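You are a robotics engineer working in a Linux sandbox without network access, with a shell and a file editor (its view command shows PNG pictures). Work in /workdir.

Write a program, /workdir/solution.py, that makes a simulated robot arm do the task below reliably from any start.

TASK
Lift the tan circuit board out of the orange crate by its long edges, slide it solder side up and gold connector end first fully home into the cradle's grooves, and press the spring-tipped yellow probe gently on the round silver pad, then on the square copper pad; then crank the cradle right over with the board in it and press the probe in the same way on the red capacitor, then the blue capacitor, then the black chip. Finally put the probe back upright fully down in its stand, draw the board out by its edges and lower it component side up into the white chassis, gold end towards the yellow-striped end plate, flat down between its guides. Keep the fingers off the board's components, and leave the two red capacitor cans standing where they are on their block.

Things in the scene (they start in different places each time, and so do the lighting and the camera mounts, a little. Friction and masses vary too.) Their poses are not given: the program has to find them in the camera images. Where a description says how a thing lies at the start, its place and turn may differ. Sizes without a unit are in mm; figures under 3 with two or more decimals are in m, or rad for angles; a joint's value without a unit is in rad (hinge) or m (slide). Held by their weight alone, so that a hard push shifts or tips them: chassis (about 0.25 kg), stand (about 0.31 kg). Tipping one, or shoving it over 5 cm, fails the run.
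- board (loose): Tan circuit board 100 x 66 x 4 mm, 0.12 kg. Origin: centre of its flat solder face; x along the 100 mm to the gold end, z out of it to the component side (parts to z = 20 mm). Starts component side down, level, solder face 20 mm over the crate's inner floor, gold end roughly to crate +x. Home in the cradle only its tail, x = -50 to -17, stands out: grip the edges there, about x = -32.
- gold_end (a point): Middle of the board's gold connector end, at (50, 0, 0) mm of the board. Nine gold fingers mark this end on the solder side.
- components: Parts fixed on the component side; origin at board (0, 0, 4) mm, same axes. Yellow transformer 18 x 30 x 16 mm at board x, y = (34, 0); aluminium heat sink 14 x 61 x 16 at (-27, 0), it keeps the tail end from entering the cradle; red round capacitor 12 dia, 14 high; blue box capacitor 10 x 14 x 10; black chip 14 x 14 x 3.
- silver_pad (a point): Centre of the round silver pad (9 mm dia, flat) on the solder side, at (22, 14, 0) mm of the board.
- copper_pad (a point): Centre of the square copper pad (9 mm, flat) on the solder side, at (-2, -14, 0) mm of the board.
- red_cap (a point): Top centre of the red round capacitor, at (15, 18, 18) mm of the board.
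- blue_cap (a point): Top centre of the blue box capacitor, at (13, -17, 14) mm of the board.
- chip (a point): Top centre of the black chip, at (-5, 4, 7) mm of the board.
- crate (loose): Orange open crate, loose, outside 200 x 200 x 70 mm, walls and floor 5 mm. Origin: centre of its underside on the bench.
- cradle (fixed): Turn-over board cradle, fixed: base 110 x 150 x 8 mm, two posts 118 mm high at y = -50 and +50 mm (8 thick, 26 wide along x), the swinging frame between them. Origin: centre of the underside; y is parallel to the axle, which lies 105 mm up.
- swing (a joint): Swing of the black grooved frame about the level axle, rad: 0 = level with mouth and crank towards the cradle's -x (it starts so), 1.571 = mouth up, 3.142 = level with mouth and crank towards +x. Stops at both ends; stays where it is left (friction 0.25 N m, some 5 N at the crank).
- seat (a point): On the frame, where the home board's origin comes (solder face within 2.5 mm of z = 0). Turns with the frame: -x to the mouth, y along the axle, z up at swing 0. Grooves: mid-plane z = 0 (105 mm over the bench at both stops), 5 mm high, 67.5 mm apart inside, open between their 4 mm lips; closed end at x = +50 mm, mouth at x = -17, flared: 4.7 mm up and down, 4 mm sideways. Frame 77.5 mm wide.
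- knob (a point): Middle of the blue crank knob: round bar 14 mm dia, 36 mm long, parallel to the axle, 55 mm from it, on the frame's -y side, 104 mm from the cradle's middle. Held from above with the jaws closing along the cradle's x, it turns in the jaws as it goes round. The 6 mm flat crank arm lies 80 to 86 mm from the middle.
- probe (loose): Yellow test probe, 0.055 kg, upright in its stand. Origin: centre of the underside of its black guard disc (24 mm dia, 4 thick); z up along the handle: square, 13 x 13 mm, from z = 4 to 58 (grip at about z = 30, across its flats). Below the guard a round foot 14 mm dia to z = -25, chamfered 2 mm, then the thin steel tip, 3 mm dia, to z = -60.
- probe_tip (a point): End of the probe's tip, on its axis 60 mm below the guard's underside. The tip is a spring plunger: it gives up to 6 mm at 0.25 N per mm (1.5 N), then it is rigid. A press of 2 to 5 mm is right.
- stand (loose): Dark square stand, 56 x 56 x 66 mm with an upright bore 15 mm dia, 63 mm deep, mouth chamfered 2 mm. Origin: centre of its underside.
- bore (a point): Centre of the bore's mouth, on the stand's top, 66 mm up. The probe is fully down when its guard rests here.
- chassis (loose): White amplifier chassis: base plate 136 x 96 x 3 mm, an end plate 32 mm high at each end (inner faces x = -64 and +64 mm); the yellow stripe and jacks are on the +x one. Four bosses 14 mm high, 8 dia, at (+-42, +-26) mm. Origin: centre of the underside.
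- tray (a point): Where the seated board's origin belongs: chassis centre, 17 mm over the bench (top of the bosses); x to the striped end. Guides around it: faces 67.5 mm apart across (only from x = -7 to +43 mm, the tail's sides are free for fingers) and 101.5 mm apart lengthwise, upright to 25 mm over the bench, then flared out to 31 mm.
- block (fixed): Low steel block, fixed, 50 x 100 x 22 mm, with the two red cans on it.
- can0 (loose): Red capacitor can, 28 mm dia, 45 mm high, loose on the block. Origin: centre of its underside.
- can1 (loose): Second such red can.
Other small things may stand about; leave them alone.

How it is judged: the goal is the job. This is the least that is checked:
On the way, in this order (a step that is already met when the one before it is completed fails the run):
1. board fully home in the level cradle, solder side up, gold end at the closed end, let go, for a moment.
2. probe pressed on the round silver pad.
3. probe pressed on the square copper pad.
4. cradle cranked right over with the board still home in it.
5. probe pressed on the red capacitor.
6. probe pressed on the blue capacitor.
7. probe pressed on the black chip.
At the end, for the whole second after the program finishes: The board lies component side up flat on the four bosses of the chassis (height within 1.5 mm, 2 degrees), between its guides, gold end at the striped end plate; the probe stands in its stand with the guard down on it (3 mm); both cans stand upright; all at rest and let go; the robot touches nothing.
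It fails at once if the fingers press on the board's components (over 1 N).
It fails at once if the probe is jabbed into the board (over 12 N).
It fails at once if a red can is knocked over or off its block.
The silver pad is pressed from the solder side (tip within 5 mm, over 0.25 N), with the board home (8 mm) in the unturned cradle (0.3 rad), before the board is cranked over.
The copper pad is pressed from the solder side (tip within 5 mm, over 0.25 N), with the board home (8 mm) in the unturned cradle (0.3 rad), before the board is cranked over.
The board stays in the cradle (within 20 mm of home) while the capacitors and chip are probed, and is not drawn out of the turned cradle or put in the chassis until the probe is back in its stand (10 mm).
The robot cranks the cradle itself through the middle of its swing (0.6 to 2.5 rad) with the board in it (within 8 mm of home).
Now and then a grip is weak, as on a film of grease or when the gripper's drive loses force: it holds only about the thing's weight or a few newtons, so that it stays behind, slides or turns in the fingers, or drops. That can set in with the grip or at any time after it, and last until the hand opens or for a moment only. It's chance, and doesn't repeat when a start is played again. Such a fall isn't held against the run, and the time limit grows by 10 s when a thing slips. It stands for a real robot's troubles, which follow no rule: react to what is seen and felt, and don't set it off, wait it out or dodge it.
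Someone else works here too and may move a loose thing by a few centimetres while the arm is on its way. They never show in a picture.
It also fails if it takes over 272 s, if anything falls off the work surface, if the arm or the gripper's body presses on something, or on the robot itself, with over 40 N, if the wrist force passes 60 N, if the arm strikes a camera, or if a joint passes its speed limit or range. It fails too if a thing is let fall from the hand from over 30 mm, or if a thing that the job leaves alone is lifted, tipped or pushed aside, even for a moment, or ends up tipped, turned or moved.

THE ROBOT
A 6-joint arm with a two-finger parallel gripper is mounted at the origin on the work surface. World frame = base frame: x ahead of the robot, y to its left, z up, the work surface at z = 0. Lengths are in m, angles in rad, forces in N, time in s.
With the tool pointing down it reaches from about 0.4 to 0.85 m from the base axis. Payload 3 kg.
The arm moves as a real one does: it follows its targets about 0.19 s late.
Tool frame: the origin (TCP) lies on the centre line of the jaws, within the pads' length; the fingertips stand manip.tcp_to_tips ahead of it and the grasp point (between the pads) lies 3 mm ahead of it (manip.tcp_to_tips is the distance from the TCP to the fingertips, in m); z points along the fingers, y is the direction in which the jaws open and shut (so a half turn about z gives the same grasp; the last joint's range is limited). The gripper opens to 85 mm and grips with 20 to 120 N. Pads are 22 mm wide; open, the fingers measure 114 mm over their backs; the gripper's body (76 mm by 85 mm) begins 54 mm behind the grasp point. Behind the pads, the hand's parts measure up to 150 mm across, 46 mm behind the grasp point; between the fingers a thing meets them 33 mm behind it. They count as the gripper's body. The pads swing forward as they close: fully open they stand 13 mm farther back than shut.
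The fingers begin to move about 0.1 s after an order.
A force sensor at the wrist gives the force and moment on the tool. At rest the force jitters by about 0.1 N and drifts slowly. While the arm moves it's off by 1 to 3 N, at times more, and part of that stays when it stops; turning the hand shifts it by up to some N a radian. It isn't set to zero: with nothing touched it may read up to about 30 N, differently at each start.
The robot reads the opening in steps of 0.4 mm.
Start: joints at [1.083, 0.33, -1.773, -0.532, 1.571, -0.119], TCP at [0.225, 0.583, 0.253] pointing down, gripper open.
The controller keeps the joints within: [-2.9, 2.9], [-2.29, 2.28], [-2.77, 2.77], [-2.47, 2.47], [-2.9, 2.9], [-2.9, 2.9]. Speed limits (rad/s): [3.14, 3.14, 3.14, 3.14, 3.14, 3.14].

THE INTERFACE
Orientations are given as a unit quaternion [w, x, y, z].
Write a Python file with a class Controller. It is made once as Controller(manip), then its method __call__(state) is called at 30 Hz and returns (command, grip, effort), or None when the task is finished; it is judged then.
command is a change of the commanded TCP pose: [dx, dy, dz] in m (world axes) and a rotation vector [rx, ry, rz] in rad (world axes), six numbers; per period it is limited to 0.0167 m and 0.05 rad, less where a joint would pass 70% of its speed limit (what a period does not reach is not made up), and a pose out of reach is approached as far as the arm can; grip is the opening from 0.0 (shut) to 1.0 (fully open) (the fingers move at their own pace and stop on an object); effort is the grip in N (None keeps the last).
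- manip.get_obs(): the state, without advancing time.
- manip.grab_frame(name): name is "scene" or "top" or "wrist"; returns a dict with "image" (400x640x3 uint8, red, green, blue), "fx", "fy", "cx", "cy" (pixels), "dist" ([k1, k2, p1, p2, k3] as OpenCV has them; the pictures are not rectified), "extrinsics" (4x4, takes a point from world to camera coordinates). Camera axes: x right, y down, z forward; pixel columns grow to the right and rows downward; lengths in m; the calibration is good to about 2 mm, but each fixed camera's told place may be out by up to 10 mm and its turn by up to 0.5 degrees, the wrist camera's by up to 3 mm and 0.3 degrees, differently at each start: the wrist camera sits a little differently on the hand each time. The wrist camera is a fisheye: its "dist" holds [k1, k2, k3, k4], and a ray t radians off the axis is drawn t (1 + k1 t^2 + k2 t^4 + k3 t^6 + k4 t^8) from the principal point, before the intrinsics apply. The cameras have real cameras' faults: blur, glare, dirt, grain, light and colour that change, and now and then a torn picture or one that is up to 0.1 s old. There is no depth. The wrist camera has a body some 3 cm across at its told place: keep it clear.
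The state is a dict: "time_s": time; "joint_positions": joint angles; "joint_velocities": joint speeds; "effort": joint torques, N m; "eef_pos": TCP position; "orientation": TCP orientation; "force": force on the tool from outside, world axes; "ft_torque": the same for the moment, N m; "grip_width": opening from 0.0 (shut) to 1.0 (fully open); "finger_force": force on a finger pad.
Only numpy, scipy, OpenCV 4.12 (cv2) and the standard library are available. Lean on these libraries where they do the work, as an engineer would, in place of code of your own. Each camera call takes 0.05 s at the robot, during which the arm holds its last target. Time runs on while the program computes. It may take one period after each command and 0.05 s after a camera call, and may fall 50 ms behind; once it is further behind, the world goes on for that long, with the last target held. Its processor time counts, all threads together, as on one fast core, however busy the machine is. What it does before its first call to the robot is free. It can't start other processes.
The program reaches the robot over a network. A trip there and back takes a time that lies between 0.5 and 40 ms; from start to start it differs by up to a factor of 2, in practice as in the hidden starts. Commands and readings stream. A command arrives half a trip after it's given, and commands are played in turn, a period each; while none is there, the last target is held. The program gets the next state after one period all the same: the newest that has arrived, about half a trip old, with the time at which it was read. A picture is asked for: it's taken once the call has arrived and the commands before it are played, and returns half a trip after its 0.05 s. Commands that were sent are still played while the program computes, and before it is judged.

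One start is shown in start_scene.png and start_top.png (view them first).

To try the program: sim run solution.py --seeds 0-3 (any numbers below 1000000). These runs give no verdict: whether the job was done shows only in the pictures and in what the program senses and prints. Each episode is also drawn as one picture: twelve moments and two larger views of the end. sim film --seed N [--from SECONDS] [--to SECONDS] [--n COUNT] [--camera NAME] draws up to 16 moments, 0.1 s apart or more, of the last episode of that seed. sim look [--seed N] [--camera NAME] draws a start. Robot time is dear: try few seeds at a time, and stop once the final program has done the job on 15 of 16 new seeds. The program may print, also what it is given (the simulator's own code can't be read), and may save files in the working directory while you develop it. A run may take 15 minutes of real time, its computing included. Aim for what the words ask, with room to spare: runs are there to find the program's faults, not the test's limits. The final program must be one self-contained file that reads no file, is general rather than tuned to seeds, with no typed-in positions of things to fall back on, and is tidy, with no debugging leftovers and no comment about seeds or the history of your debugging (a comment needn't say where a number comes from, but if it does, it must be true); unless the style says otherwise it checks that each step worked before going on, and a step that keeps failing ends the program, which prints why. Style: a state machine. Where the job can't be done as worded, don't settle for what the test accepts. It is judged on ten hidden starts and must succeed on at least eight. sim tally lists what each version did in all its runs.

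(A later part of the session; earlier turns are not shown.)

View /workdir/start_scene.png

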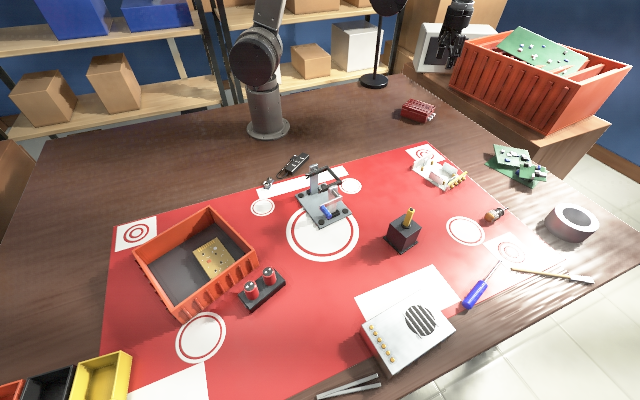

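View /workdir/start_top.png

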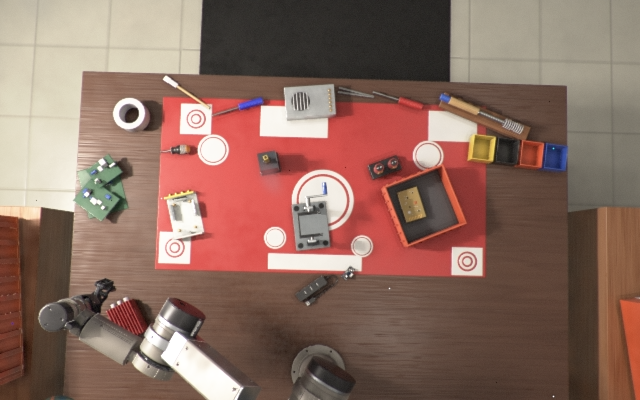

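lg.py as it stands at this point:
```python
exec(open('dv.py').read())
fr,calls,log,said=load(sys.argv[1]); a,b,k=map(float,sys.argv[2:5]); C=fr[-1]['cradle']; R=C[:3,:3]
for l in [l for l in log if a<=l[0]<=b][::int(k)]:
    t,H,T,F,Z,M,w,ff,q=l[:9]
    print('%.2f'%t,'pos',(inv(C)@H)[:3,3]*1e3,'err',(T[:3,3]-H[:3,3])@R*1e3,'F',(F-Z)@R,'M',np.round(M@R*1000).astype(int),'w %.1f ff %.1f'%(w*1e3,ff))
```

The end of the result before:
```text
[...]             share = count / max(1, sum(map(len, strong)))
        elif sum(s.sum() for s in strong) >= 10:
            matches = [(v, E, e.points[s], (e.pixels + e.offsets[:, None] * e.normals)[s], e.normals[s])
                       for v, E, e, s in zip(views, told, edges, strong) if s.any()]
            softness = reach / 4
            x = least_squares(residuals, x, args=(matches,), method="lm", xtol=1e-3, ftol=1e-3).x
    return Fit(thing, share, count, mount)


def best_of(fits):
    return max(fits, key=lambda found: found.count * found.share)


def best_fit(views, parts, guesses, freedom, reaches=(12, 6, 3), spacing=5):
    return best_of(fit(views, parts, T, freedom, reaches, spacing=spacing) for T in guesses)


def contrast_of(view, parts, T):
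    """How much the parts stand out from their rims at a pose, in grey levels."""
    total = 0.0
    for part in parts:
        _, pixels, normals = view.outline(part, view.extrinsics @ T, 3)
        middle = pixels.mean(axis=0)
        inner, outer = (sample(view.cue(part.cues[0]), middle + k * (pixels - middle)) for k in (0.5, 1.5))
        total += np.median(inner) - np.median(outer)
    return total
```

```bash
cd /workdir && sed -n 328,565p src/c_job.py
```

```bash
cd /workdir && sim run dev.py --seeds 6,8,9,10 2>&1 | tail -150
```

```text
            down = -np.sign(self.held[0, 0])
            guesses = [hand @ shift(*PINCH) @ shift(z=slide) @ turn(y=down * droop) @ inv(shift(*PINCH)) @ self.held
                       for droop in degrees(100, 8, -8) for slide in (0, 6 * MM)]
            found = best_fit([view], BOARD, [found.pose] + guesses, freedom, (12, 8, 5, 3))
        require(found.share > 0.45, "the board is not to be seen in the hand", self.set_board_down)
        seen = inv(hand) @ found.pose
        ends = [(BOARD_GRIP_X, 0, 0), (50 * MM, 0, 0)]
        slip = norm(apply(seen, ends) - apply(self.held, ends), axis=1).max()
        if slip > 1.8 * MM:
            self.held = seen
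        return slip

    def droop(self):
        """The angle by which the gold end has sunk in the fingers."""
        return np.arctan2(self.held[2, 0], abs(self.held[0, 0]))

    def check_board_grip(self, most_droop):
        """Requires that the board is held well enough to go on; returns whether it has slipped."""
        slip = self.board_slip()
        x, _, z = apply(inv(self.held), PINCH)
        depth = (z - 2 * MM) * np.sign(self.held[2, 2])
        require(abs(self.droop()) < most_droop and -7 * MM < depth < 5 * MM,
                "the board has slipped in the fingers", self.set_board_down)
        require(self.held[0, 0] > 0 and -42 * MM < x < -29.5 * MM, "the board is not held by its tail", self.set_board_down)
        return slip > 1.8 * MM

    def probe_slip(self):
        """Looks at the probe in the hand and takes any slip into account; returns how far the tip has moved."""
        view, hand = self.look(fingers=(1,)), self.arm.hand
        freedom = (0.001, 0.0005, 0.004, 0.003, 0.03, 0.01)
        unmoved = fit([view], PROBE, hand @ self.held, np.multiply(freedom, 0.1), (3,), spacing=3)
        found = fit([view], PROBE, hand @ self.held, freedom, spacing=3)
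        if found.share < 0.6:
            guesses = [hand @ turn(y=tilt) @ self.held @ shift(z=-slide * MM)
                       for slide in range(-4, 50, 7) for tilt in (-0.25, 0, 0.25)]
            found = best_fit([view], PROBE, [found.pose] + guesses, freedom, spacing=3)
        seen = inv(hand) @ found.pose
        tip = (0, 0, -TIP_LENGTH)
        slip = norm(apply(seen, tip) - apply(self.held, tip))
        if found.share < max(0.4, unmoved.share + 0.12) or slip < 3 * MM:
            return 0.0
        self.held = seen
        return slip

    # ---- states: getting to know the bench

    def survey(self):
        """Rough places from the top camera."""
        yield from self.arm.wait(0.2)
        self.arm.tare()
        view = View(self.manip.grab_frame("top"))

        def locate(name, marks, yaws, taken=()):
            score, T = self.scan(view, marks, yaws, taken)
            require(score > 0.35, f"the top camera does not show the {name}")
            return T

        self.crate = locate("crate", CRATE_MARKS, degrees(90, 5))
        self.cradle = locate("cradle", CRADLE_MARKS, degrees(360, 10), [self.crate])
        self.chassis = locate("chassis", CHASSIS_MARKS, degrees(360, 10), [self.crate, self.cradle])
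        self.stand = locate("stand", STAND_MARKS + PROBE_MARKS, degrees(90, 15), [self.crate, self.cradle, self.chassis])
        self.block = self.scan(view, [mark([BLOCK], 0.02, 50)], degrees(180, 15), [self.crate, self.cradle, self.stand])[1]
        self.parked = self.arm.target
        height = FLOOR_HEIGHT + BOARD_HEIGHT
        board = search(view, [mark([SLAB], height, 40, YELLOW)], self.crate[:2, 3], 0.07, degrees(180, 12), 4 * MM)[1]
        self.board = lying(board[:2, 3], yaw_of(board), FLOOR_HEIGHT, True)
        return self.calibrate

    def calibrate(self):
        """Three views of the cradle, a quarter turn apart, give its pose and the wrist camera's true place."""
        views = []
        for quarter, aside in ((0, 0.06), (-1, 0.0), (-2, -0.09)):
            yaw = yaw_of(self.cradle) + quarter * np.pi / 2
            yield from self.travel(self.viewpoint(self.cradle[:2, 3], yaw, 0.195, 15 * MM) @ shift(y=aside))
            yield from self.arm.settle()
            views.append(self.look())
        yaws = yaw_of(self.cradle) + degrees(16, 3, -15)
        rough = search(views[0], CRADLE_MARKS, self.cradle[:2, 3], 0.04, yaws, 2 * MM)[1]
        found = fit(views, CRADLE, rough, ON_BENCH, (12, 6, 3, 3), (0.002,) * 3 + (0.003,) * 3)
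        require(found.share > 0.55, "the cradle does not match its pictures")
        self.cradle, self.mount = found.pose, found.mount @ self.mount
        return self.pick_board

    # ---- states: the board

    def choose_board_grip(self):
        """The usual grip at the tail if there is room for it, else the one with most room; and that room."""
        floor = FLOOR_HEIGHT if self.board_flat else np.clip(lowest_point(self.board, BOARD), 0.0, 0.008)
        choices = []
        for x, backward in [(BOARD_GRIP_X, False), *product(np.array([0, 12, -12, 24, -24, 38, -38]) * MM, (False, True))]:
            grip = above_floor(board_grip(self.board, backward, x), BOARD_WIDTH, floor)
            choices.append((grip, min(self.room_for(grip, BOARD_OPENING), 8 * MM)))
            if choices[0][1] > 2 * MM:
                break
        return max(choices, key=lambda choice: choice[1])

    def grasp_board(self, grip, tight=False):
        yield from self.descend(grip, tight)
        if not (yield from self.arm.grasp(BOARD_WIDTH, 45.0)):
            yield from self.arm.jaws(BOARD_OPENING)
            raise Setback("the fingers missed the board")
        self.held, self.on_loss = inv(grip) @ self.board, self.seek_board

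    def pick_board(self):
        hand = self.handiest([downward(self.board[:3, 3], yaw_of(self.board) + half) for half in (0, np.pi)])
        yaw = yaw_of(self.board if self.board_seen else hand)
        yield from self.travel(self.viewpoint(self.board[:2, 3], yaw, 0.17 + 0.5 * self.board[2, 3]), opening=BOARD_OPENING)
        first = self.find_board()
        self.find_crate(first)
        direct = self.chassis_ready() or solder_side_up(self.board) == (self.swing == 0)
        if not direct or self.swing not in (0, np.pi):
            return self.crank
        grip, room = self.choose_board_grip()
        require(room > 1.5 * MM or not solder_side_up(self.board), "the board lies too close to a wall", self.nudge_board)
        require(room > -2 * MM, "there is no room for the fingers at the board", self.seek_board)
        yield from self.travel(shift(z=0.05) @ grip)
        planned = self.board
        self.find_board([first])
        require(close_to(planned, self.board, 4 * MM, 8 * DEG), "the board has been moved")
        floor = lowest_point(grip, [Part(hand_points(BOARD_WIDTH), ())]) - MM
        grip = above_floor(self.board @ inv(planned) @ grip, BOARD_WIDTH, min(floor, 0.008))
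        yield from self.grasp_board(grip, room < 8 * MM or not self.board_flat)
        yield from self.arm.move(shift(z=0.015) @ self.arm.target, 0.08)
        yield from self.arm.wait(0.5)
        yield from self.leave_cradle()
        self.check_board_grip(4 * DEG)
        return self.seat_board if self.chassis_ready() else self.insert_board

    def nudge_board(self):
        """Pushes the board away from a wall with one fingertip, the hand leaning away from the wall."""
        opening, choices = 80 * MM, []
        for backward, side in product((False, True), SIDES):
            over = board_grip(self.board, backward, 0.0)
            fingertip = over @ shift(0, side * (BOARD_WIDTH / 2 + 2.5 * MM), PINCH[2] + 0.5 * MM)
            hand = fingertip @ turn(x=-side * 9 * DEG) @ shift(0, -side * opening / 2, -tips_ahead(opening))
            push = -side * 0.025 * over[:3, 1]
            rooms = [self.room_for(T, opening) for T in (hand, shift(*push) @ over)]
            choices.append((min(rooms[0], 4 * MM) + rooms[1] / 10, rooms[0], hand, push))
        _, room, hand, push = max(choices, key=lambda choice: choice[0])
        require(room > -MM, "there is no room for a finger beside the board", self.seek_board)
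        yield from self.travel(shift(z=0.05) @ hand, opening=opening)
        yield from self.descend(hand, tight=True)
        yield from self.arm.push(push, 0.025, 10.0)
        yield from self.arm.move(shift(*(-0.12 * push)) @ self.arm.target)
        self.board = shift(*push) @ self.board
        return self.pick_board

    def leave_cradle(self):
        """Pulls a board that fell under the cradle's frame out sideways."""
        x, y, z = (inv(self.cradle) @ self.board)[:3, 3]
        if abs(x) < 0.11 and -0.17 < y < 0.1 and z < 0.07:
            away = np.sign((inv(self.cradle) @ self.arm.hand)[0, 3]) * 0.12 - x
            yield from self.arm.push(away * self.cradle[:3, 0], 0.05, 12.0)

    def set_board_down(self):
        """Lays the board in the middle of the crate, turned for a good grip, to take it afresh."""
        backward = self.held[0, 0] < 0
        yaw = self.arm.heading(self.arm.target) + np.pi * backward
        spots = [lying(self.crate[:2, 3], yaw + change, FLOOR_HEIGHT, self.held[2, 2] > 0) @ shift(x=0.01)
                 for change in sorted(degrees(181, 15, -180), key=abs)]
        self.board = next(T for T in spots
                          if all(abs(self.arm.wrist_angle(board_grip(T, b))) < 2.7 for b in (False, backward)))
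        self.board_flat = True
        in_crate = np.abs((inv(self.crate) @ self.arm.hand)[:2, 3]).max() < 0.095 and self.arm.hand[2, 3] < 0.08
        if in_crate:
            yield from self.go(shift(z=0.008) @ self.laying_arc()[0], 0.1, 12.0)
        else:
            yield from self.travel(shift(z=0.2) @ board_grip(self.board, backward), 0.09)
            self.board_slip()
        arc = self.laying_arc()
        yield from self.arm.move(shift(z=0.003) @ arc[0], 0.1, 6.0)
        yield from self.arm.rest()
        self.arm.tare()
        if len(arc) > 15:
            self.arm.opening, self.arm.squeeze = self.arm.width, 10.0
        yield from self.arm.follow(arc, 12.0)
        yield from self.arm.jaws(BOARD_OPENING)
        return self.pick_board

    def laying_arc(self):
        """Hand poses that lay the held board flat at self.board, pivoting it on its lower end."""
        pinch = apply(inv(self.held), PINCH)
        level = board_grip(self.board, self.held[0, 0] < 0, pinch[0])
        along, across = self.board[:3, 0], np.cross((0, 0, 1), self.board[:3, 0])
        lever = np.sign(self.droop()) * 50 * MM - pinch[0]
        poses = []
        for droop in np.linspace(self.droop(), 0, 10 + int(abs(self.droop()) * 75)):
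            turned = turn(*(droop * across)) @ shift(*-self.board[:3, 3]) @ self.board @ shift(*-pinch)
            T = shift(*(lever * (1 - np.cos(droop)) * along)) @ level
            T[2, 3] = FLOOR_HEIGHT - lowest_point(turned, BOARD) + PINCH[2]
            poses.append(above_floor(T, BOARD_WIDTH, FLOOR_HEIGHT))
        return poses

    def seek_board(self):
        """Finds a board that has fallen, with the arm out of the top camera's way."""
        yield from self.arm.jaws(BOARD_OPENING)
        yield from self.travel(self.parked, 0.06)
        view = View(self.manip.grab_frame("top"))
        score, found = self.scan(view, [mark([SLAB], 0.03, 40, YELLOW)], degrees(180, 12))
        require(score > 0.25, "the top camera does not show the board")
        self.board, self.board_seen, self.board_flat, self.in_cradle = shift(z=0.02) @ found, False, False, False
        if close_to(self.board, upright(self.home_pose()[:3, 3], yaw_of(found)), 0.1, np.inf):
            yield from self.travel(shift(z=0.055) @ board_grip(self.home_pose()))
            if self.fit_board_in_cradle().share > 0.7:
                return self.check_board_home
        return self.pick_board

    def insert_board(self):
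        def hand_at(out):
            return self.home_pose() @ shift(x=-out) @ inv(self.held)

        inward = self.home_pose()[:3, 0]
        yield from self.travel(shift(z=0.115) @ hand_at(STANDOFF), 0.09)
        self.check_board_grip(20 * DEG)
        for _ in range(3):
            yield from self.go(hand_at(STANDOFF), 0.2, 8.0)
            yield from self.arm.settle()
            if not self.check_board_grip(20 * DEG):
                break
        else:
            raise Setback("the board keeps sinking in the fingers", self.set_board_down)
        blocked = yield from self.arm.push((STANDOFF - 0.040) * inward, 0.025, 8.0)
        self.board_slip(self.cradle_blockers())
        gold_end = apply(inv(self.home_pose()) @ self.arm.hand @ self.held, (50 * MM, 0, 0))
        if not blocked and abs(gold_end[2]) < 3 * MM:
            yield from self.arm.push(0.035 * inward, 0.035, 15.0)
        out = -(inv(self.home_pose()) @ self.arm.hand @ self.held)[0, 3]
        if out > 0.025:
            yield from self.arm.push((out - STANDOFF) * inward, 0.03, 15.0)
            raise Setback("the board did not enter the grooves")
        return (yield from self.push_home())

    def push_home(self):
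        """Pushes the held board against the closed end and lets go."""
        out = -(inv(self.home_pose()) @ self.arm.target @ self.held)[0, 3]
        yield from self.arm.push((out + 2 * MM) * self.home_pose()[:3, 0], 0.01, 5.0)
        yield from self.arm.jaws(BOARD_OPENING)
        return self.check_board_home
```

```text
seed 6: ran (127.28 s, 1.2 s of it while the program computed)
  peaks (forces smoothed over 0.04 s; joint_speed as a share of its limit): {'wrist_N': 22.19, 'joint_speed': 0.47}
  printed:
       0.0 s  survey
    data/run_2377562675
       0.2 s  calibrate
      10.6 s  pick_board
      12.6 s  pick_board: the board lies too close to a wall
      12.6 s  nudge_board
      21.7 s  pick_board
      27.8 s  insert_board
      36.2 s  check_board_home
      37.3 s  pick_probe
      43.2 s  press
      48.5 s  pressed the silver pad by 3.7 mm
      48.5 s  press
      52.9 s  pressed the copper pad by 2.8 mm
      52.9 s  stow_probe
      60.6 s  check_probe_stowed
      61.9 s  crank
      72.6 s  check_swing
      75.2 s  check_board_home
      77.9 s  pick_probe
      84.6 s  press
      89.8 s  pressed the red capacitor by 2.5 mm
      89.8 s  press
      94.1 s  pressed the blue capacitor by 3.4 mm
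      94.1 s  press
      98.3 s  pressed the black chip by 2.5 mm
      98.3 s  stow_probe
     106.3 s  check_probe_stowed
     107.5 s  draw_board
     114.2 s  seat_board
     124.4 s  check_board_seated
     125.9 s  done
seed 8: ran (123.25 s, 1.69 s of it while the program computed)
  peaks (forces smoothed over 0.04 s; joint_speed as a share of its limit): {'wrist_N': 23.86, 'joint_speed': 0.53}; upsets: ['chassis was moved 16 mm at 109.9 s']
  printed:
       0.0 s  survey
    data/run_2376437672
       0.2 s  calibrate
      11.2 s  pick_board
      18.0 s  insert_board
      27.1 s  check_board_home
      28.2 s  pick_probe
      34.9 s  press
      40.8 s  pressed the silver pad by 5.1 mm
      40.8 s  press
      45.2 s  pressed the copper pad by 5.0 mm
      45.2 s  stow_probe
      53.7 s  check_probe_stowed
      55.0 s  crank
      65.9 s  check_swing
      68.5 s  check_board_home
      71.2 s  pick_probe
      77.9 s  press
      83.8 s  pressed the red capacitor by 3.9 mm
      83.8 s  press
      87.9 s  pressed the blue capacitor by 3.8 mm
      87.9 s  press
      92.2 s  pressed the black chip by 2.5 mm
      92.2 s  stow_probe
     102.2 s  check_probe_stowed
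     103.5 s  draw_board
     110.4 s  seat_board
     120.4 s  check_board_seated
     121.9 s  done
seed 9: ran (126.36 s, 3.3 s of it while the program computed)
  peaks (forces smoothed over 0.04 s; joint_speed as a share of its limit): {'wrist_N': 25.55, 'joint_speed': 0.59}; upsets: ['chassis was moved 22 mm at 115.7 s']
  printed:
       0.0 s  survey
    data/run_2376323017
       0.2 s  calibrate
      11.2 s  pick_board
      17.4 s  insert_board
      27.5 s  check_board_home
      28.7 s  pick_probe
      34.9 s  press
      40.2 s  pressed the silver pad by 3.0 mm
      40.2 s  press
      44.6 s  pressed the copper pad by 2.5 mm
      44.6 s  stow_probe
      53.8 s  check_probe_stowed
      55.2 s  crank
      67.6 s  check_swing
      70.3 s  check_board_home
      72.9 s  pick_probe
      79.0 s  press
      85.8 s  pressed the red capacitor by 4.1 mm
      85.8 s  press
      90.1 s  pressed the blue capacitor by 3.3 mm
      90.1 s  press
      94.3 s  pressed the black chip by 4.0 mm
      94.3 s  stow_probe
     103.7 s  check_probe_stowed
     105.0 s  draw_board
     111.2 s  seat_board
     123.5 s  check_board_seated
     124.9 s  done
seed 10: ran (139.38 s, 1.72 s of it while the program computed)
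  peaks (forces smoothed over 0.04 s; joint_speed as a share of its limit): {'wrist_N': 17.83, 'joint_speed': 0.46}
  printed:
       0.0 s  survey
    data/run_2376511966
       0.2 s  calibrate
      10.7 s  pick_board
      17.6 s  pick_board: the board is not held by its tail
      17.6 s  set_board_down
      20.0 s  pick_board
      29.2 s  insert_board
      37.8 s  check_board_home
      38.9 s  pick_probe
      45.2 s  press
      50.4 s  pressed the silver pad by 3.0 mm
      50.4 s  press
      54.8 s  pressed the copper pad by 2.4 mm
      54.8 s  stow_probe
      63.1 s  check_probe_stowed
      64.3 s  crank
      74.8 s  check_swing
      77.4 s  check_board_home
      80.0 s  pick_probe
      88.3 s  pick_probe: the probe slid in the fingers
      88.3 s  pick_probe
      93.8 s  press
      98.8 s  pressed the red capacitor by 4.5 mm
      98.8 s  press
     103.0 s  pressed the blue capacitor by 2.4 mm
     103.0 s  press
     107.3 s  pressed the black chip by 2.9 mm
     107.3 s  stow_probe
     116.3 s  check_probe_stowed
     117.7 s  draw_board
     124.1 s  seat_board
     136.4 s  check_board_seated
     138.0 s  done
seed 6 drawn, picture: /workdir/pics/film_33_6.png
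seed 8 drawn, picture: /workdir/pics/film_33_8.png
seed 9 drawn, picture: /workdir/pics/film_33_9.png
seed 10 drawn, picture: /workdir/pics/film_33_10.png
4 run
```

View /workdir/pics/film_33_6.png

```bash
cd /workdir && python lg.py 2376437672 38.3 41 2; echo; python lg.py 2376511966 84 88.5 3; echo; python lg.py 1854364498 15 22 4
```

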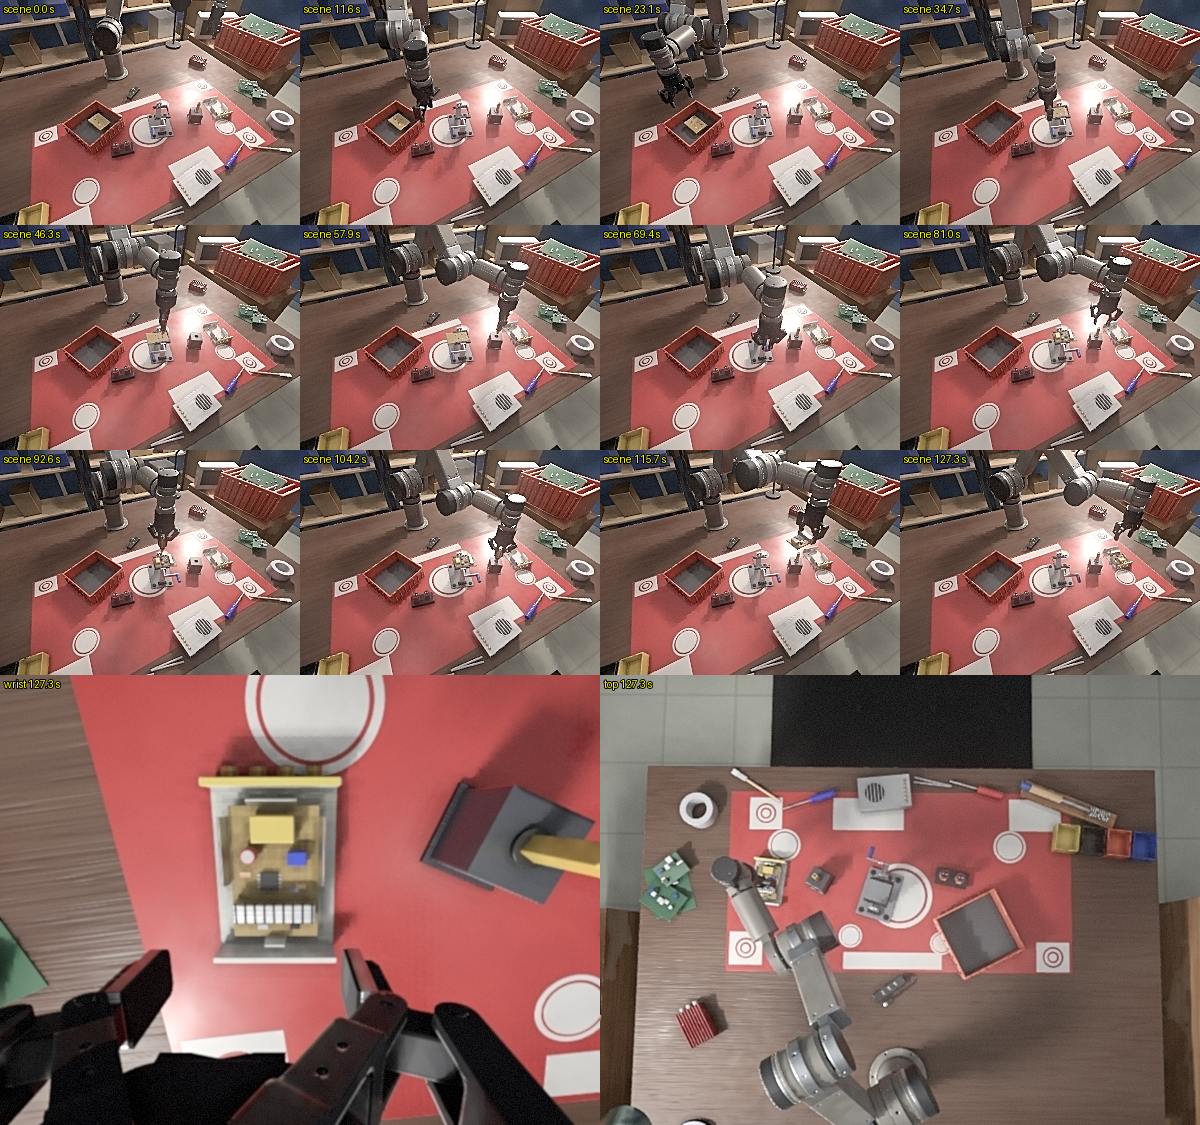

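```text
38.32 pos [  4.35 -14.21 209.13] err [ 0.14  0.08 -6.39] F [-0.48 -0.06 -0.43] M [186 162 -27] w 12.4 ff 43.9
38.38 pos [  4.35 -14.19 207.14] err [ 0.14  0.06 -5.14] F [ 0.23 -0.46  0.08] M [190 146 -10] w 12.4 ff 43.9
38.45 pos [  4.34 -14.16 205.15] err [ 0.15  0.03 -3.15] F [-0.29  0.08 -0.82] M [185 148 -18] w 12.4 ff 43.9
38.52 pos [  4.34 -14.13 203.62] err [ 0.15  0.01 -1.62] F [ 0.33 -0.68 -1.17] M [192 169 -16] w 12.4 ff 43.9
38.58 pos [  4.33 -14.13 202.75] err [ 0.16  0.   -0.75] F [-0.06 -0.38 -0.71] M [194 163   2] w 12.4 ff 43.9
38.65 pos [  4.33 -14.15 202.34] err [ 0.16  0.02 -0.34] F [ 0.07 -0.15 -0.55] M [189 164 -19] w 12.4 ff 43.9
38.72 pos [  4.33 -14.17 202.17] err [ 0.15  0.04 -0.17] F [-0.23 -0.25 -0.69] M [190 167 -14] w 12.4 ff 43.9
38.78 pos [  4.35 -14.18 202.1 ] err [ 0.14  0.05 -0.1 ] F [-0.04  0.17 -0.13] M [199 152   0] w 12.4 ff 43.9
38.85 pos [  4.33 -14.17 202.06] err [ 0.16  0.05 -0.06] F [-0.05  0.14  0.05] M [185 162  -9] w 12.4 ff 43.9
38.92 pos [  4.34 -14.18 202.06] err [ 0.15  0.06 -0.06] F [-0.05  0.1   0.01] M [184 168 -20] w 12.4 ff 43.9
38.98 pos [  4.34 -14.18 202.05] err [ 0.15  0.06 -0.51] F [0.04 0.05 0.11] M [189 174 -16] w 12.4 ff 43.9
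39.05 pos [  4.34 -14.18 202.02] err [ 0.15  0.06 -0.94] F [0.03 0.09 0.13] M [190 152 -10] w 12.4 ff 43.9
39.12 pos [  4.34 -14.19 201.87] err [ 0.15  0.06 -1.24] F [ 0.08 -0.14  0.02] M [179 170 -19] w 12.4 ff 43.9
39.18 pos [  4.34 -14.18 201.56] err [ 0.15  0.06 -1.39] F [ 0.28 -0.07 -0.  ] M [202 169 -11] w 12.4 ff 43.9
39.25 pos [  4.34 -14.19 201.19] err [ 0.15  0.06 -1.48] F [-0.26  0.24  0.03] M [192 164 -18] w 12.4 ff 43.9
39.32 pos [  4.34 -14.19 200.76] err [ 0.14  0.06 -1.51] F [ 0.16 -0.04  0.46] M [185 171 -12] w 12.4 ff 43.9
39.38 pos [  4.34 -14.19 200.33] err [ 0.14  0.06 -1.54] F [-0.08  0.01  0.42] M [188 164 -34] w 12.4 ff 43.9
39.45 pos [  4.35 -14.2  199.88] err [ 0.14  0.07 -1.55] F [-0.24 -0.08  0.19] M [209 164 -25] w 12.4 ff 43.9
39.52 pos [  4.34 -14.19 199.43] err [ 0.14  0.07 -1.55] F [-0.17 -0.13  0.35] M [201 158  -1] w 12.4 ff 43.9
39.58 pos [  4.34 -14.19 198.96] err [ 0.15  0.06 -1.55] F [-0.14  0.19  0.6 ] M [202 158 -11] w 12.4 ff 43.9
39.65 pos [  4.34 -14.2  198.52] err [ 0.14  0.07 -1.56] F [-0.34  0.22  0.76] M [221 177 -11] w 12.4 ff 43.9
39.72 pos [  4.35 -14.2  198.06] err [ 0.14  0.07 -1.56] F [0.16 0.33 1.08] M [216 154 -23] w 12.4 ff 43.9
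39.78 pos [  4.34 -14.19 197.6 ] err [ 0.15  0.06 -1.1 ] F [0.08 0.6  0.93] M [227 164 -19] w 12.4 ff 43.9
39.85 pos [  4.34 -14.19 197.16] err [ 0.15  0.06 -0.66] F [0.14 0.35 1.06] M [218 170 -30] w 12.4 ff 43.9
39.92 pos [  4.34 -14.19 196.88] err [ 0.15  0.07 -0.38] F [0.17 0.28 0.88] M [206 170 -21] w 12.4 ff 43.9
39.98 pos [  4.34 -14.18 196.71] err [ 0.15  0.06 -0.21] F [0.06 0.24 1.17] M [203 188 -13] w 12.4 ff 43.9
40.05 pos [  4.34 -14.18 196.63] err [ 0.15  0.06 -0.13] F [-0.05  0.09  1.31] M [229 164 -20] w 12.4 ff 43.9
40.12 pos [  4.34 -14.19 196.6 ] err [ 0.15  0.06 -0.1 ] F [-0.12  0.02  1.34] M [210 164 -13] w 12.4 ff 43.9
40.18 pos [  4.35 -14.18 196.59] err [ 0.14  0.05 -0.09] F [-0.13  0.1   1.31] M [213 172  -7] w 12.4 ff 43.9
40.25 pos [  4.34 -14.18 196.58] err [ 0.15  0.06 -0.08] F [-0.12  0.1   1.39] M [197 170 -19] w 12.4 ff 43.9
40.32 pos [  4.34 -14.17 196.56] err [ 0.15  0.05 -0.06] F [-0.05 -0.02  1.22] M [206 174 -26] w 12.4 ff 43.9
40.38 pos [  4.33 -14.17 196.56] err [ 0.15  0.05 -0.06] F [-0.01  0.    1.37] M [190 171 -23] w 12.4 ff 43.9
40.45 pos [  4.35 -14.17 196.56] err [ 0.14  0.04 -0.06] F [-0.07  0.05  1.24] M [189 165 -10] w 12.4 ff 43.9
40.52 pos [  4.34 -14.16 196.55] err [0.15 0.04 0.78] F [-0.1  -0.02  1.27] M [189 158 -12] w 12.4 ff 43.9
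40.58 pos [  4.34 -14.17 196.55] err [0.15 0.04 2.76] F [ 0.05 -0.04  1.13] M [191 149 -22] w 12.4 ff 43.9
40.65 pos [  4.34 -14.18 196.56] err [0.15 0.05 5.13] F [-0.1   0.04  1.33] M [207 157 -25] w 12.4 ff 43.9
40.72 pos [  4.28 -13.81 196.96] err [ 0.21 -0.32  6.71] F [-0.18  0.25  0.22] M [206 168 -12] w 12.4 ff 43.9
40.78 pos [  4.47 -13.75 198.79] err [ 0.02 -0.38  5.71] F [-0.12 -1.14 -0.02] M [235 163 -17] w 12.4 ff 43.9
40.85 pos [  4.54 -14.08 201.24] err [-0.05 -0.05  5.74] F [-0.36 -0.72 -0.12] M [197 165 -15] w 12.4 ff 43.9
40.92 pos [  4.59 -14.26 203.2 ] err [-0.1   0.13  9.86] F [ 0.37 -0.27 -0.26] M [181 172  -7] w 12.4 ff 43.9
40.98 pos [  4.59 -14.27 205.2 ] err [-0.1   0.15 15.49] F [ 0.46 -0.03 -0.69] M [179 173 -24] w 12.4 ff 43.9

84.00 pos [ 122.22 -120.41  133.1 ] err [  0.23   0.04 -14.48] F [-0.18 -0.17  0.47] M [ 374   -4 -583] w 44.9 ff 0.0
84.10 pos [ 122.21 -120.38  126.28] err [  0.25   0.03 -13.89] F [-1.   -0.49 -1.18] M [ 367   -8 -584] w 44.9 ff 0.0
84.20 pos [ 122.21 -120.36  119.63] err [  0.28   0.02 -12.63] F [-0.66  0.1   0.9 ] M [ 354   -1 -584] w 44.9 ff 0.0
84.30 pos [ 122.2  -120.33  113.46] err [  0.3   0.  -10.7] F [-0.14  0.44 -0.82] M [ 369   -8 -571] w 44.9 ff 0.0
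84.40 pos [ 122.67 -120.22  108.08] err [-0.16 -0.1  -8.09] F [-0.38  1.3  -0.31] M [ 343  -22 -588] w 44.9 ff 0.0
84.50 pos [ 122.93 -120.14  103.79] err [-0.41 -0.18 -4.79] F [0.15 0.5  0.07] M [ 363  -11 -592] w 44.9 ff 0.0
84.60 pos [ 122.94 -120.12  100.94] err [-0.42 -0.2  -1.94] F [-0.11 -0.13 -0.26] M [ 357    7 -572] w 44.9 ff 0.0
84.70 pos [ 122.94 -120.14   99.63] err [-0.43 -0.18 -0.63] F [-0.22  0.34 -0.45] M [ 365    4 -592] w 44.9 ff 0.0
84.80 pos [ 122.94 -120.16   99.19] err [-0.43 -0.16 -0.19] F [-0.4   0.1   0.03] M [ 355  -17 -589] w 44.9 ff 0.0
84.90 pos [ 122.94 -120.18   99.07] err [-0.42 -0.14 -0.07] F [-0.16 -0.02  0.3 ] M [ 351  -12 -575] w 44.9 ff 0.0
85.00 pos [ 122.94 -120.17   99.03] err [-0.42 -0.15 -0.03] F [-0.05 -0.28  0.1 ] M [ 366  -18 -589] w 42.7 ff 0.0
85.10 pos [ 122.94 -120.17   98.99] err [-0.42 -0.15  0.01] F [ 0.05 -0.17  0.14] M [ 348    3 -596] w 28.1 ff 0.0
85.20 pos [ 122.92 -120.17   98.99] err [-0.4  -0.14  0.01] F [-0.93 -1.71  0.38] M [ 132  114 -589] w 13.2 ff 1.0
85.30 pos [ 122.94 -120.21   99.05] err [-0.42 -0.11 -0.05] F [ 0.08 -0.48  4.95] M [ 253   18 -585] w 12.4 ff 41.0
85.40 pos [ 122.93 -120.19   99.01] err [-0.42 -0.13  3.28] F [-0.05 -0.43  2.62] M [ 249   36 -587] w 12.4 ff 40.6
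85.50 pos [ 122.93 -120.16   98.98] err [-0.42 -0.15  8.25] F [ 0.15 -0.15 -0.06] M [ 345   -2 -594] w 12.8 ff 5.0
85.60 pos [ 122.91 -119.65  101.  ] err [-0.39 -0.67 11.17] F [-1.05 -0.93  0.2 ] M [ 169  106 -588] w 12.8 ff 1.9
85.70 pos [ 122.9  -119.72  106.01] err [-0.39 -0.6  11.11] F [ 0.05 -0.46 -0.66] M [ 347   14 -579] w 12.4 ff 43.4
85.80 pos [ 122.96 -120.29  111.81] err [-0.44 -0.02 10.25] F [-0.19 -0.1  -1.43] M [ 466   -1 -591] w 12.4 ff 43.5
85.90 pos [ 122.94 -120.38  116.9 ] err [-0.43  0.06 10.1 ] F [ 0.23  0.48 -0.86] M [ 492   15 -592] w 12.4 ff 43.5
86.00 pos [ 122.95 -120.42  121.85] err [-0.44  0.1   5.15] F [ 0.52  0.34 -0.49] M [ 450    0 -592] w 12.4 ff 43.5
86.10 pos [ 122.97 -120.55  125.58] err [-0.45  0.23  1.42] F [ 0.52 -0.56 -0.6 ] M [ 356   10 -582] w 12.4 ff 43.5
86.20 pos [ 122.95 -120.41  126.79] err [-0.44  0.09 -0.45] F [ 0.1  -0.32 -0.18] M [ 355  -10 -580] w 12.4 ff 43.5
86.36 pos [ 122.95 -120.29  127.03] err [-0.43 -0.03 -2.68] F [ 0.12 -0.26 -0.33] M [ 350   -6 -604] w 12.4 ff 43.5
86.46 pos [ 122.95 -120.28  127.02] err [-0.43 -0.03 -4.67] F [ 0.06  0.02 -0.32] M [ 374    2 -587] w 12.4 ff 43.5
86.56 pos [ 122.97 -120.87  125.82] err [-0.45  0.55 -5.45] F [ 0.22 -0.22  0.11] M [ 329   14 -595] w 12.4 ff 43.5
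86.66 pos [ 122.93 -120.18  122.64] err [-0.42 -0.14 -4.26] F [-0.46  0.78 -0.37] M [ 354    0 -600] w 12.4 ff 43.5
86.76 pos [ 122.92 -119.95  120.16] err [-0.41 -0.37 -3.77] F [ 0.02 -0.04 -0.18] M [ 353   -7 -591] w 12.4 ff 43.5
86.86 pos [ 122.92 -119.91  118.06] err [-0.41 -0.41 -3.67] F [-0.17 -0.22 -0.7 ] M [ 343   21 -593] w 12.4 ff 43.5
86.96 pos [ 122.92 -119.94  116.12] err [-0.41 -0.38 -3.71] F [ 0.21  0.56 -0.59] M [ 360  -12 -579] w 12.4 ff 43.5
87.06 pos [ 122.93 -119.98  114.23] err [-0.42 -0.34 -3.81] F [-0.92 -0.28 -0.17] M [ 348  -17 -589] w 12.4 ff 43.5
87.16 pos [ 122.92 -120.02  112.33] err [-0.41 -0.3  -3.9 ] F [-0.73 -0.08 -0.04] M [ 358   -7 -585] w 12.4 ff 43.5
87.26 pos [ 122.93 -120.05  110.42] err [-0.42 -0.27 -3.98] F [-0.05 -0.51  0.41] M [ 360  -13 -593] w 12.4 ff 43.5
87.36 pos [ 122.93 -120.09  108.5 ] err [-0.41 -0.23 -4.06] F [ 0.18  0.26 -0.09] M [ 361   -8 -589] w 12.4 ff 43.5
87.46 pos [ 122.93 -120.11  106.57] err [-0.42 -0.21 -4.11] F [-0.07 -0.42 -0.01] M [ 354    2 -584] w 12.4 ff 43.5
87.56 pos [ 122.93 -120.11  104.61] err [-0.42 -0.21 -2.15] F [ 0.13 -0.12 -0.51] M [ 359  -11 -567] w 12.4 ff 43.5
87.66 pos [ 122.93 -120.09  103.15] err [-0.41 -0.23 -0.69] F [ 0.25 -0.04 -0.64] M [ 350    4 -581] w 12.4 ff 43.5
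87.76 pos [ 122.94 -120.12  102.63] err [-0.42 -0.2  -0.17] F [ 0.09 -0.07 -0.59] M [ 348   -9 -574] w 12.4 ff 43.5
87.86 pos [ 122.93 -120.14  102.48] err [-0.41 -0.18 -0.02] F [ 0.03 -0.08 -0.43] M [ 355   16 -591] w 12.4 ff 43.5
87.96 pos [ 122.93 -120.18  102.5 ] err [-0.42 -0.14 -0.04] F [-0.11 -0.2   0.19] M [ 366  -24 -596] w 24.5 ff 0.0
88.06 pos [ 122.89 -120.19  102.47] err [-0.37 -0.13 -0.01] F [ 0.39 -0.27  0.16] M [ 362  -44 -581] w 39.1 ff 0.0
88.16 pos [ 122.27 -120.29  102.46] err [ 0.24 -0.03  0.  ] F [-0.03 -0.05  0.41] M [ 350   -2 -582] w 44.9 ff 0.0
88.26 pos [ 122.1  -120.31  102.45] err [ 0.41 -0.01  0.75] F [ 0.09 -0.08  0.34] M [ 348   11 -575] w 44.9 ff 0.0
88.36 pos [ 122.07 -120.32  102.45] err [ 0.44 -0.   10.1 ] F [ 0.13 -0.18  0.2 ] M [ 356    2 -584] w 44.9 ff 0.0
88.46 pos [ 122.05 -120.09  103.7 ] err [ 0.46 -0.23 24.65] F [ 0.5  -0.33  0.01] M [ 339   -6 -584] w 44.9 ff 0.0

15.03 pos [-294.97    7.11  169.47] err [-6.49 -2.24 -2.21] F [-0.66  0.28 -0.68] M [ 542   -1 -155] w 74.2 ff 0.0
15.16 pos [-298.6     6.62  168.27] err [-6.32 -2.18 -2.16] F [-0.44  0.58 -1.95] M [ 547  -21 -161] w 74.2 ff 0.0
15.29 pos [-302.14    6.18  167.09] err [-6.07 -2.13 -2.07] F [-0.5   0.89  1.22] M [ 565    3 -204] w 74.2 ff 0.0
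15.43 pos [-305.54    5.77  165.97] err [-5.75 -2.06 -1.98] F [-0.2   0.88  0.52] M [ 569   -3 -223] w 74.2 ff 0.0
15.56 pos [-308.74    5.4   164.9 ] err [-5.38 -1.99 -1.85] F [-1.48  1.43 -0.42] M [ 582    8 -211] w 74.2 ff 0.0
15.69 pos [-311.72    5.07  163.92] err [-4.94 -1.92 -1.7 ] F [-1.24  1.99  0.55] M [ 595   11 -230] w 74.2 ff 0.0
15.82 pos [-314.44    4.79  163.03] err [-4.42 -1.84 -1.53] F [-0.8   1.33 -1.11] M [ 599    8 -203] w 74.2 ff 0.0
15.96 pos [-316.84    4.54  162.24] err [-3.85 -1.76 -1.34] F [-1.13  0.42 -1.15] M [ 601    4 -209] w 74.2 ff 0.0
16.09 pos [-318.89    4.33  161.58] err [-3.19 -1.68 -1.13] F [-1.62  1.18 -1.01] M [ 603   20 -202] w 74.2 ff 0.0
16.23 pos [-320.53    4.18  161.03] err [-2.47 -1.6  -0.88] F [-0.84  1.17 -0.16] M [ 617    5 -184] w 74.2 ff 0.0
16.36 pos [-321.75    4.07  160.63] err [-1.66 -1.53 -0.62] F [-0.88  0.86 -0.54] M [ 621   15 -195] w 74.2 ff 0.0
16.49 pos [-322.63    3.82  160.37] err [-0.8  -1.28 -6.28] F [-1.78  0.81  0.59] M [ 597   37 -188] w 74.2 ff 0.0
16.62 pos [-323.39    3.18  157.78] err [ -0.04  -0.64 -24.58] F [-2.05 -0.66  0.34] M [ 635    9 -190] w 74.2 ff 0.0
16.76 pos [-324.09    2.44  145.1 ] err [  0.67   0.1  -38.06] F [-0.96 -0.2   0.19] M [ 611   21 -201] w 74.2 ff 0.0
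16.89 pos [-324.75    1.75  123.72] err [  1.32   0.78 -37.58] F [-0.54  0.6   0.58] M [ 633   23 -178] w 74.2 ff 0.0
17.02 pos [-325.13    1.36  101.42] err [  1.7    1.18 -21.19] F [-1.04 -1.73 -0.  ] M [ 608   20 -171] w 74.2 ff 0.0
17.16 pos [-325.08    1.46   87.54] err [ 1.65  1.08 -7.3 ] F [-0.86  0.84 -0.12] M [ 607   44 -172] w 74.2 ff 0.0
17.29 pos [-324.24    2.03   82.59] err [ 0.81  0.51 -2.35] F [-1.32  0.96  0.09] M [ 601   20 -185] w 74.2 ff 0.0
17.43 pos [-323.78    2.38   81.19] err [ 0.35  0.16 -0.95] F [-1.29  0.58 -0.2 ] M [ 624   10 -183] w 74.2 ff 0.0
17.56 pos [-323.53    2.59   80.69] err [ 0.1  -0.06 -0.46] F [-0.9   0.47  0.12] M [ 600   12 -180] w 74.2 ff 0.0
17.84 pos [-323.29    2.77   80.35] err [-0.13 -0.23 -0.8 ] F [-0.13  0.13  0.03] M [ 613   26 -184] w 74.2 ff 0.0
17.98 pos [-323.2     2.88   79.89] err [-0.12 -0.34 -5.19] F [ 0.04  0.04 -0.18] M [ 625   20 -174] w 74.2 ff 0.0
18.11 pos [-323.28    2.77   77.33] err [  0.13  -0.24 -10.83] F [-0.16 -0.68  0.4 ] M [ 615   36 -174] w 74.2 ff 0.0
18.24 pos [-323.26    2.8    71.16] err [  0.3   -0.27 -14.63] F [-1.02 -0.46 -0.55] M [ 617   14 -187] w 74.2 ff 0.0
18.38 pos [-322.91    2.73   62.4 ] err [  0.16  -0.2  -16.04] F [-0.24  0.21 -0.79] M [ 607   39 -186] w 74.2 ff 0.0
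18.51 pos [-322.12    2.73   52.33] err [ -0.46  -0.2  -14.76] F [-0.22 -0.18  0.01] M [ 610    9 -192] w 74.2 ff 0.0
18.64 pos [-322.32    2.3    43.32] err [ -0.14   0.22 -11.59] F [ 0.28  0.19 -0.08] M [ 628   33 -190] w 74.2 ff 0.0
18.77 pos [-322.19    2.44   35.84] err [-0.24  0.08 -5.61] F [-0.32  0.12 -0.66] M [ 614   24 -192] w 74.2 ff 0.0
18.91 pos [-323.08    0.54   34.33] err [ 0.65  1.98 -4.09] F [ 3.89  7.23 29.33] M [-417 -718  192] w 74.2 ff 6.3
19.04 pos [-323.29   -0.08   34.  ] err [ 0.86  2.6  -3.76] F [ 5.51  8.03 35.24] M [-735 -965  271] w 74.2 ff 8.0
19.18 pos [-323.31   -0.2    33.92] err [ 0.88  2.73 -3.69] F [ 5.93  8.09 36.48] M [ -831 -1025   300] w 74.2 ff 8.4
19.31 pos [-322.75    0.48   32.2 ] err [ 0.32  2.04 -1.96] F [-0.56  0.9   0.06] M [ 746   38 -187] w 74.2 ff 0.0
19.44 pos [-322.68    0.55   31.97] err [ 0.26  1.97 -1.74] F [-0.22  0.74  0.11] M [ 664   39 -184] w 74.2 ff 0.0
19.57 pos [-322.46    0.9    31.49] err [ 0.03  1.63 -1.26] F [0.01 0.39 0.11] M [ 634   10 -171] w 74.2 ff 0.0
19.71 pos [-322.53    1.45   31.07] err [ 0.1   1.07 -0.84] F [-0.09  0.29 -0.05] M [ 626   12 -180] w 74.2 ff 0.0
19.84 pos [-322.52    1.69   30.86] err [ 0.09  0.83 -0.62] F [-0.16  0.24  0.02] M [ 625   38 -176] w 74.2 ff 0.0
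19.98 pos [-320.99    3.67   29.02] err [-1.43 -1.15  1.21] F [-0.21 -0.05 -0.25] M [ 623   39 -184] w 74.2 ff 0.0
20.11 pos [-320.24    4.91   28.15] err [-2.19 -2.39  2.08] F [ 0.55 -2.47 34.81] M [ -65 -183 -104] w 64.7 ff 41.4
20.24 pos [-320.25    4.93   28.15] err [-2.17 -2.4   2.6 ] F [ 0.56 -1.33 33.45] M [ 251 -195  -82] w 64.7 ff 40.6
20.38 pos [-320.26    4.91   28.26] err [-2.17 -2.39 10.72] F [ 1.79 -0.97 25.19] M [ 389 -446  -99] w 64.3 ff 42.4
20.51 pos [-320.48    4.61   31.98] err [-1.95 -2.09 13.26] F [ 0.03  0.34 -1.8 ] M [ 626   73 -179] w 64.3 ff 49.4
20.64 pos [-321.68    3.24   40.62] err [-0.75 -0.72  4.62] F [ 0.32  0.48 -0.81] M [ 610   75 -188] w 64.3 ff 49.4
20.77 pos [-321.61    3.31   43.87] err [-0.82 -0.78  1.36] F [ 0.15  0.22 -1.68] M [ 653   65 -198] w 64.3 ff 49.4
20.91 pos [-321.57    3.35   44.59] err [-0.85 -0.83  0.64] F [-0.03  0.22 -1.58] M [ 613   86 -190] w 64.3 ff 49.4
21.04 pos [-321.58    3.36   44.73] err [-0.85 -0.83  0.99] F [ 0.23  0.38 -1.6 ] M [ 627   81 -190] w 64.3 ff 49.4
21.24 pos [-321.73    3.53   44.91] err [-0.7  -1.01 11.45] F [ 0.25  0.49 -1.75] M [ 621   72 -177] w 64.3 ff 49.4
21.38 pos [-321.73    3.54   50.31] err [-0.7  -1.02 27.74] F [ 0.18 -0.32 -1.63] M [ 626   89 -185] w 64.3 ff 49.4
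21.51 pos [-321.92    3.31   65.56] err [-0.5  -0.79 41.39] F [ 1.18  1.89 -2.06] M [ 621   90 -190] w 64.3 ff 49.4
21.64 pos [-321.19    4.15   88.34] err [-1.24 -1.63 50.86] F [ 0.62  0.65 -2.8 ] M [ 661   46 -183] w 64.3 ff 49.4
21.77 pos [-320.8     4.59  116.89] err [-1.63 -2.06 54.09] F [ 0.64  0.05 -2.18] M [ 618   87 -174] w 64.3 ff 49.4
21.91 pos [-320.51    4.92  147.44] err [-1.92 -2.4  50.99] F [ 0.13  1.16 -1.41] M [ 624   91 -188] w 64.3 ff 49.4
```

```bash
cd /workdir && cat > rm.py <<'E'
exec(open('dv.py').read())
for id in sys.argv[1:]:
    fr,calls,log,said=load(id)
    cr=[c for c in calls if c[0]=='find_crate']
    t0=[t for t,s in said if s=='insert_board'][0]
    best=[]
    for l in log:
        if l[0]<t0 and l[1][2,3]<0.06:
            c=[c for c in cr if fr[c[1][0]]['t']<l[0]][-1]
            r=clearance(apply(l[1],hand_points(l[6])),[(c[4][0],p) for p in CRATE_WALLS])
            best.append((l[0],r*1e3,l[1][2,3]*1e3,l[6]*1e3,(l[3]-l[4])[2]))
    b=np.array(best); print(id,'min room',b[b[:,1].argmin()],'max F',b[b[:,4].argmax()])
    if id==sys.argv[1]: print(b[::3][:24])
E
python rm.py 1854364498 2377562675 2376437672 2376323017 2376511966
```

```text
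1854364498 min room [19.68 -3.02 31.15 74.15  0.21] max F [19.18  0.09 33.92 74.15 36.48]
[[18.41 15.68 59.93 74.15  0.84]
 [18.51 11.75 52.33 74.15  0.01]
 [18.61  7.3  45.51 74.15  0.18]
 [18.71  4.72 39.25 74.15 -0.21]
 [18.81  0.59 35.01 74.15 16.09]
 [18.91  0.28 34.33 74.15 29.33]
 [19.01  0.15 34.05 74.15 34.34]
 [19.11  0.09 33.94 74.15 35.87]
 [19.21 -0.35 33.54 74.15  3.4 ]
 [19.31 -1.8  32.2  74.15  0.06]
 [19.41 -2.02 32.   74.15  0.08]
 [19.51 -2.05 31.96 74.15  0.13]
 [19.61 -2.87 31.33 74.15  0.05]
 [19.71 -2.95 31.07 74.15 -0.05]
 [19.81 -2.79 30.9  74.15  0.06]
 [19.91 -2.57 30.63 74.15  1.22]
 [20.01 -0.45 28.42 74.15 -0.18]
 [20.11  4.83 28.15 64.65 34.81]
 [20.21  4.83 28.16 64.65 33.61]
 [20.31  4.83 28.16 64.65 33.6 ]
 [20.41  4.91 28.71 64.29  1.14]
 [20.51  4.72 31.98 64.29 -1.8 ]
 [20.61  3.77 38.76 64.29 -0.99]
 [20.71  5.65 42.96 64.29 -1.02]]
2377562675 min room [20.64  5.08 26.85 80.    0.65] max F [26.79 11.92 30.87 64.29 20.06]
2376437672 min room [17.52 18.86 36.22 63.92 -1.74] max F [17.06 19.19 30.84 64.29 15.16]
2376323017 min room [16.82 14.76 32.75 63.92 -1.68] max F [16.43 14.82 30.7  64.29 10.94]
2376511966 min room [27.38 17.63 50.72 74.15 -0.43] max F [16.67 23.67 30.86 64.29 10.01]
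```

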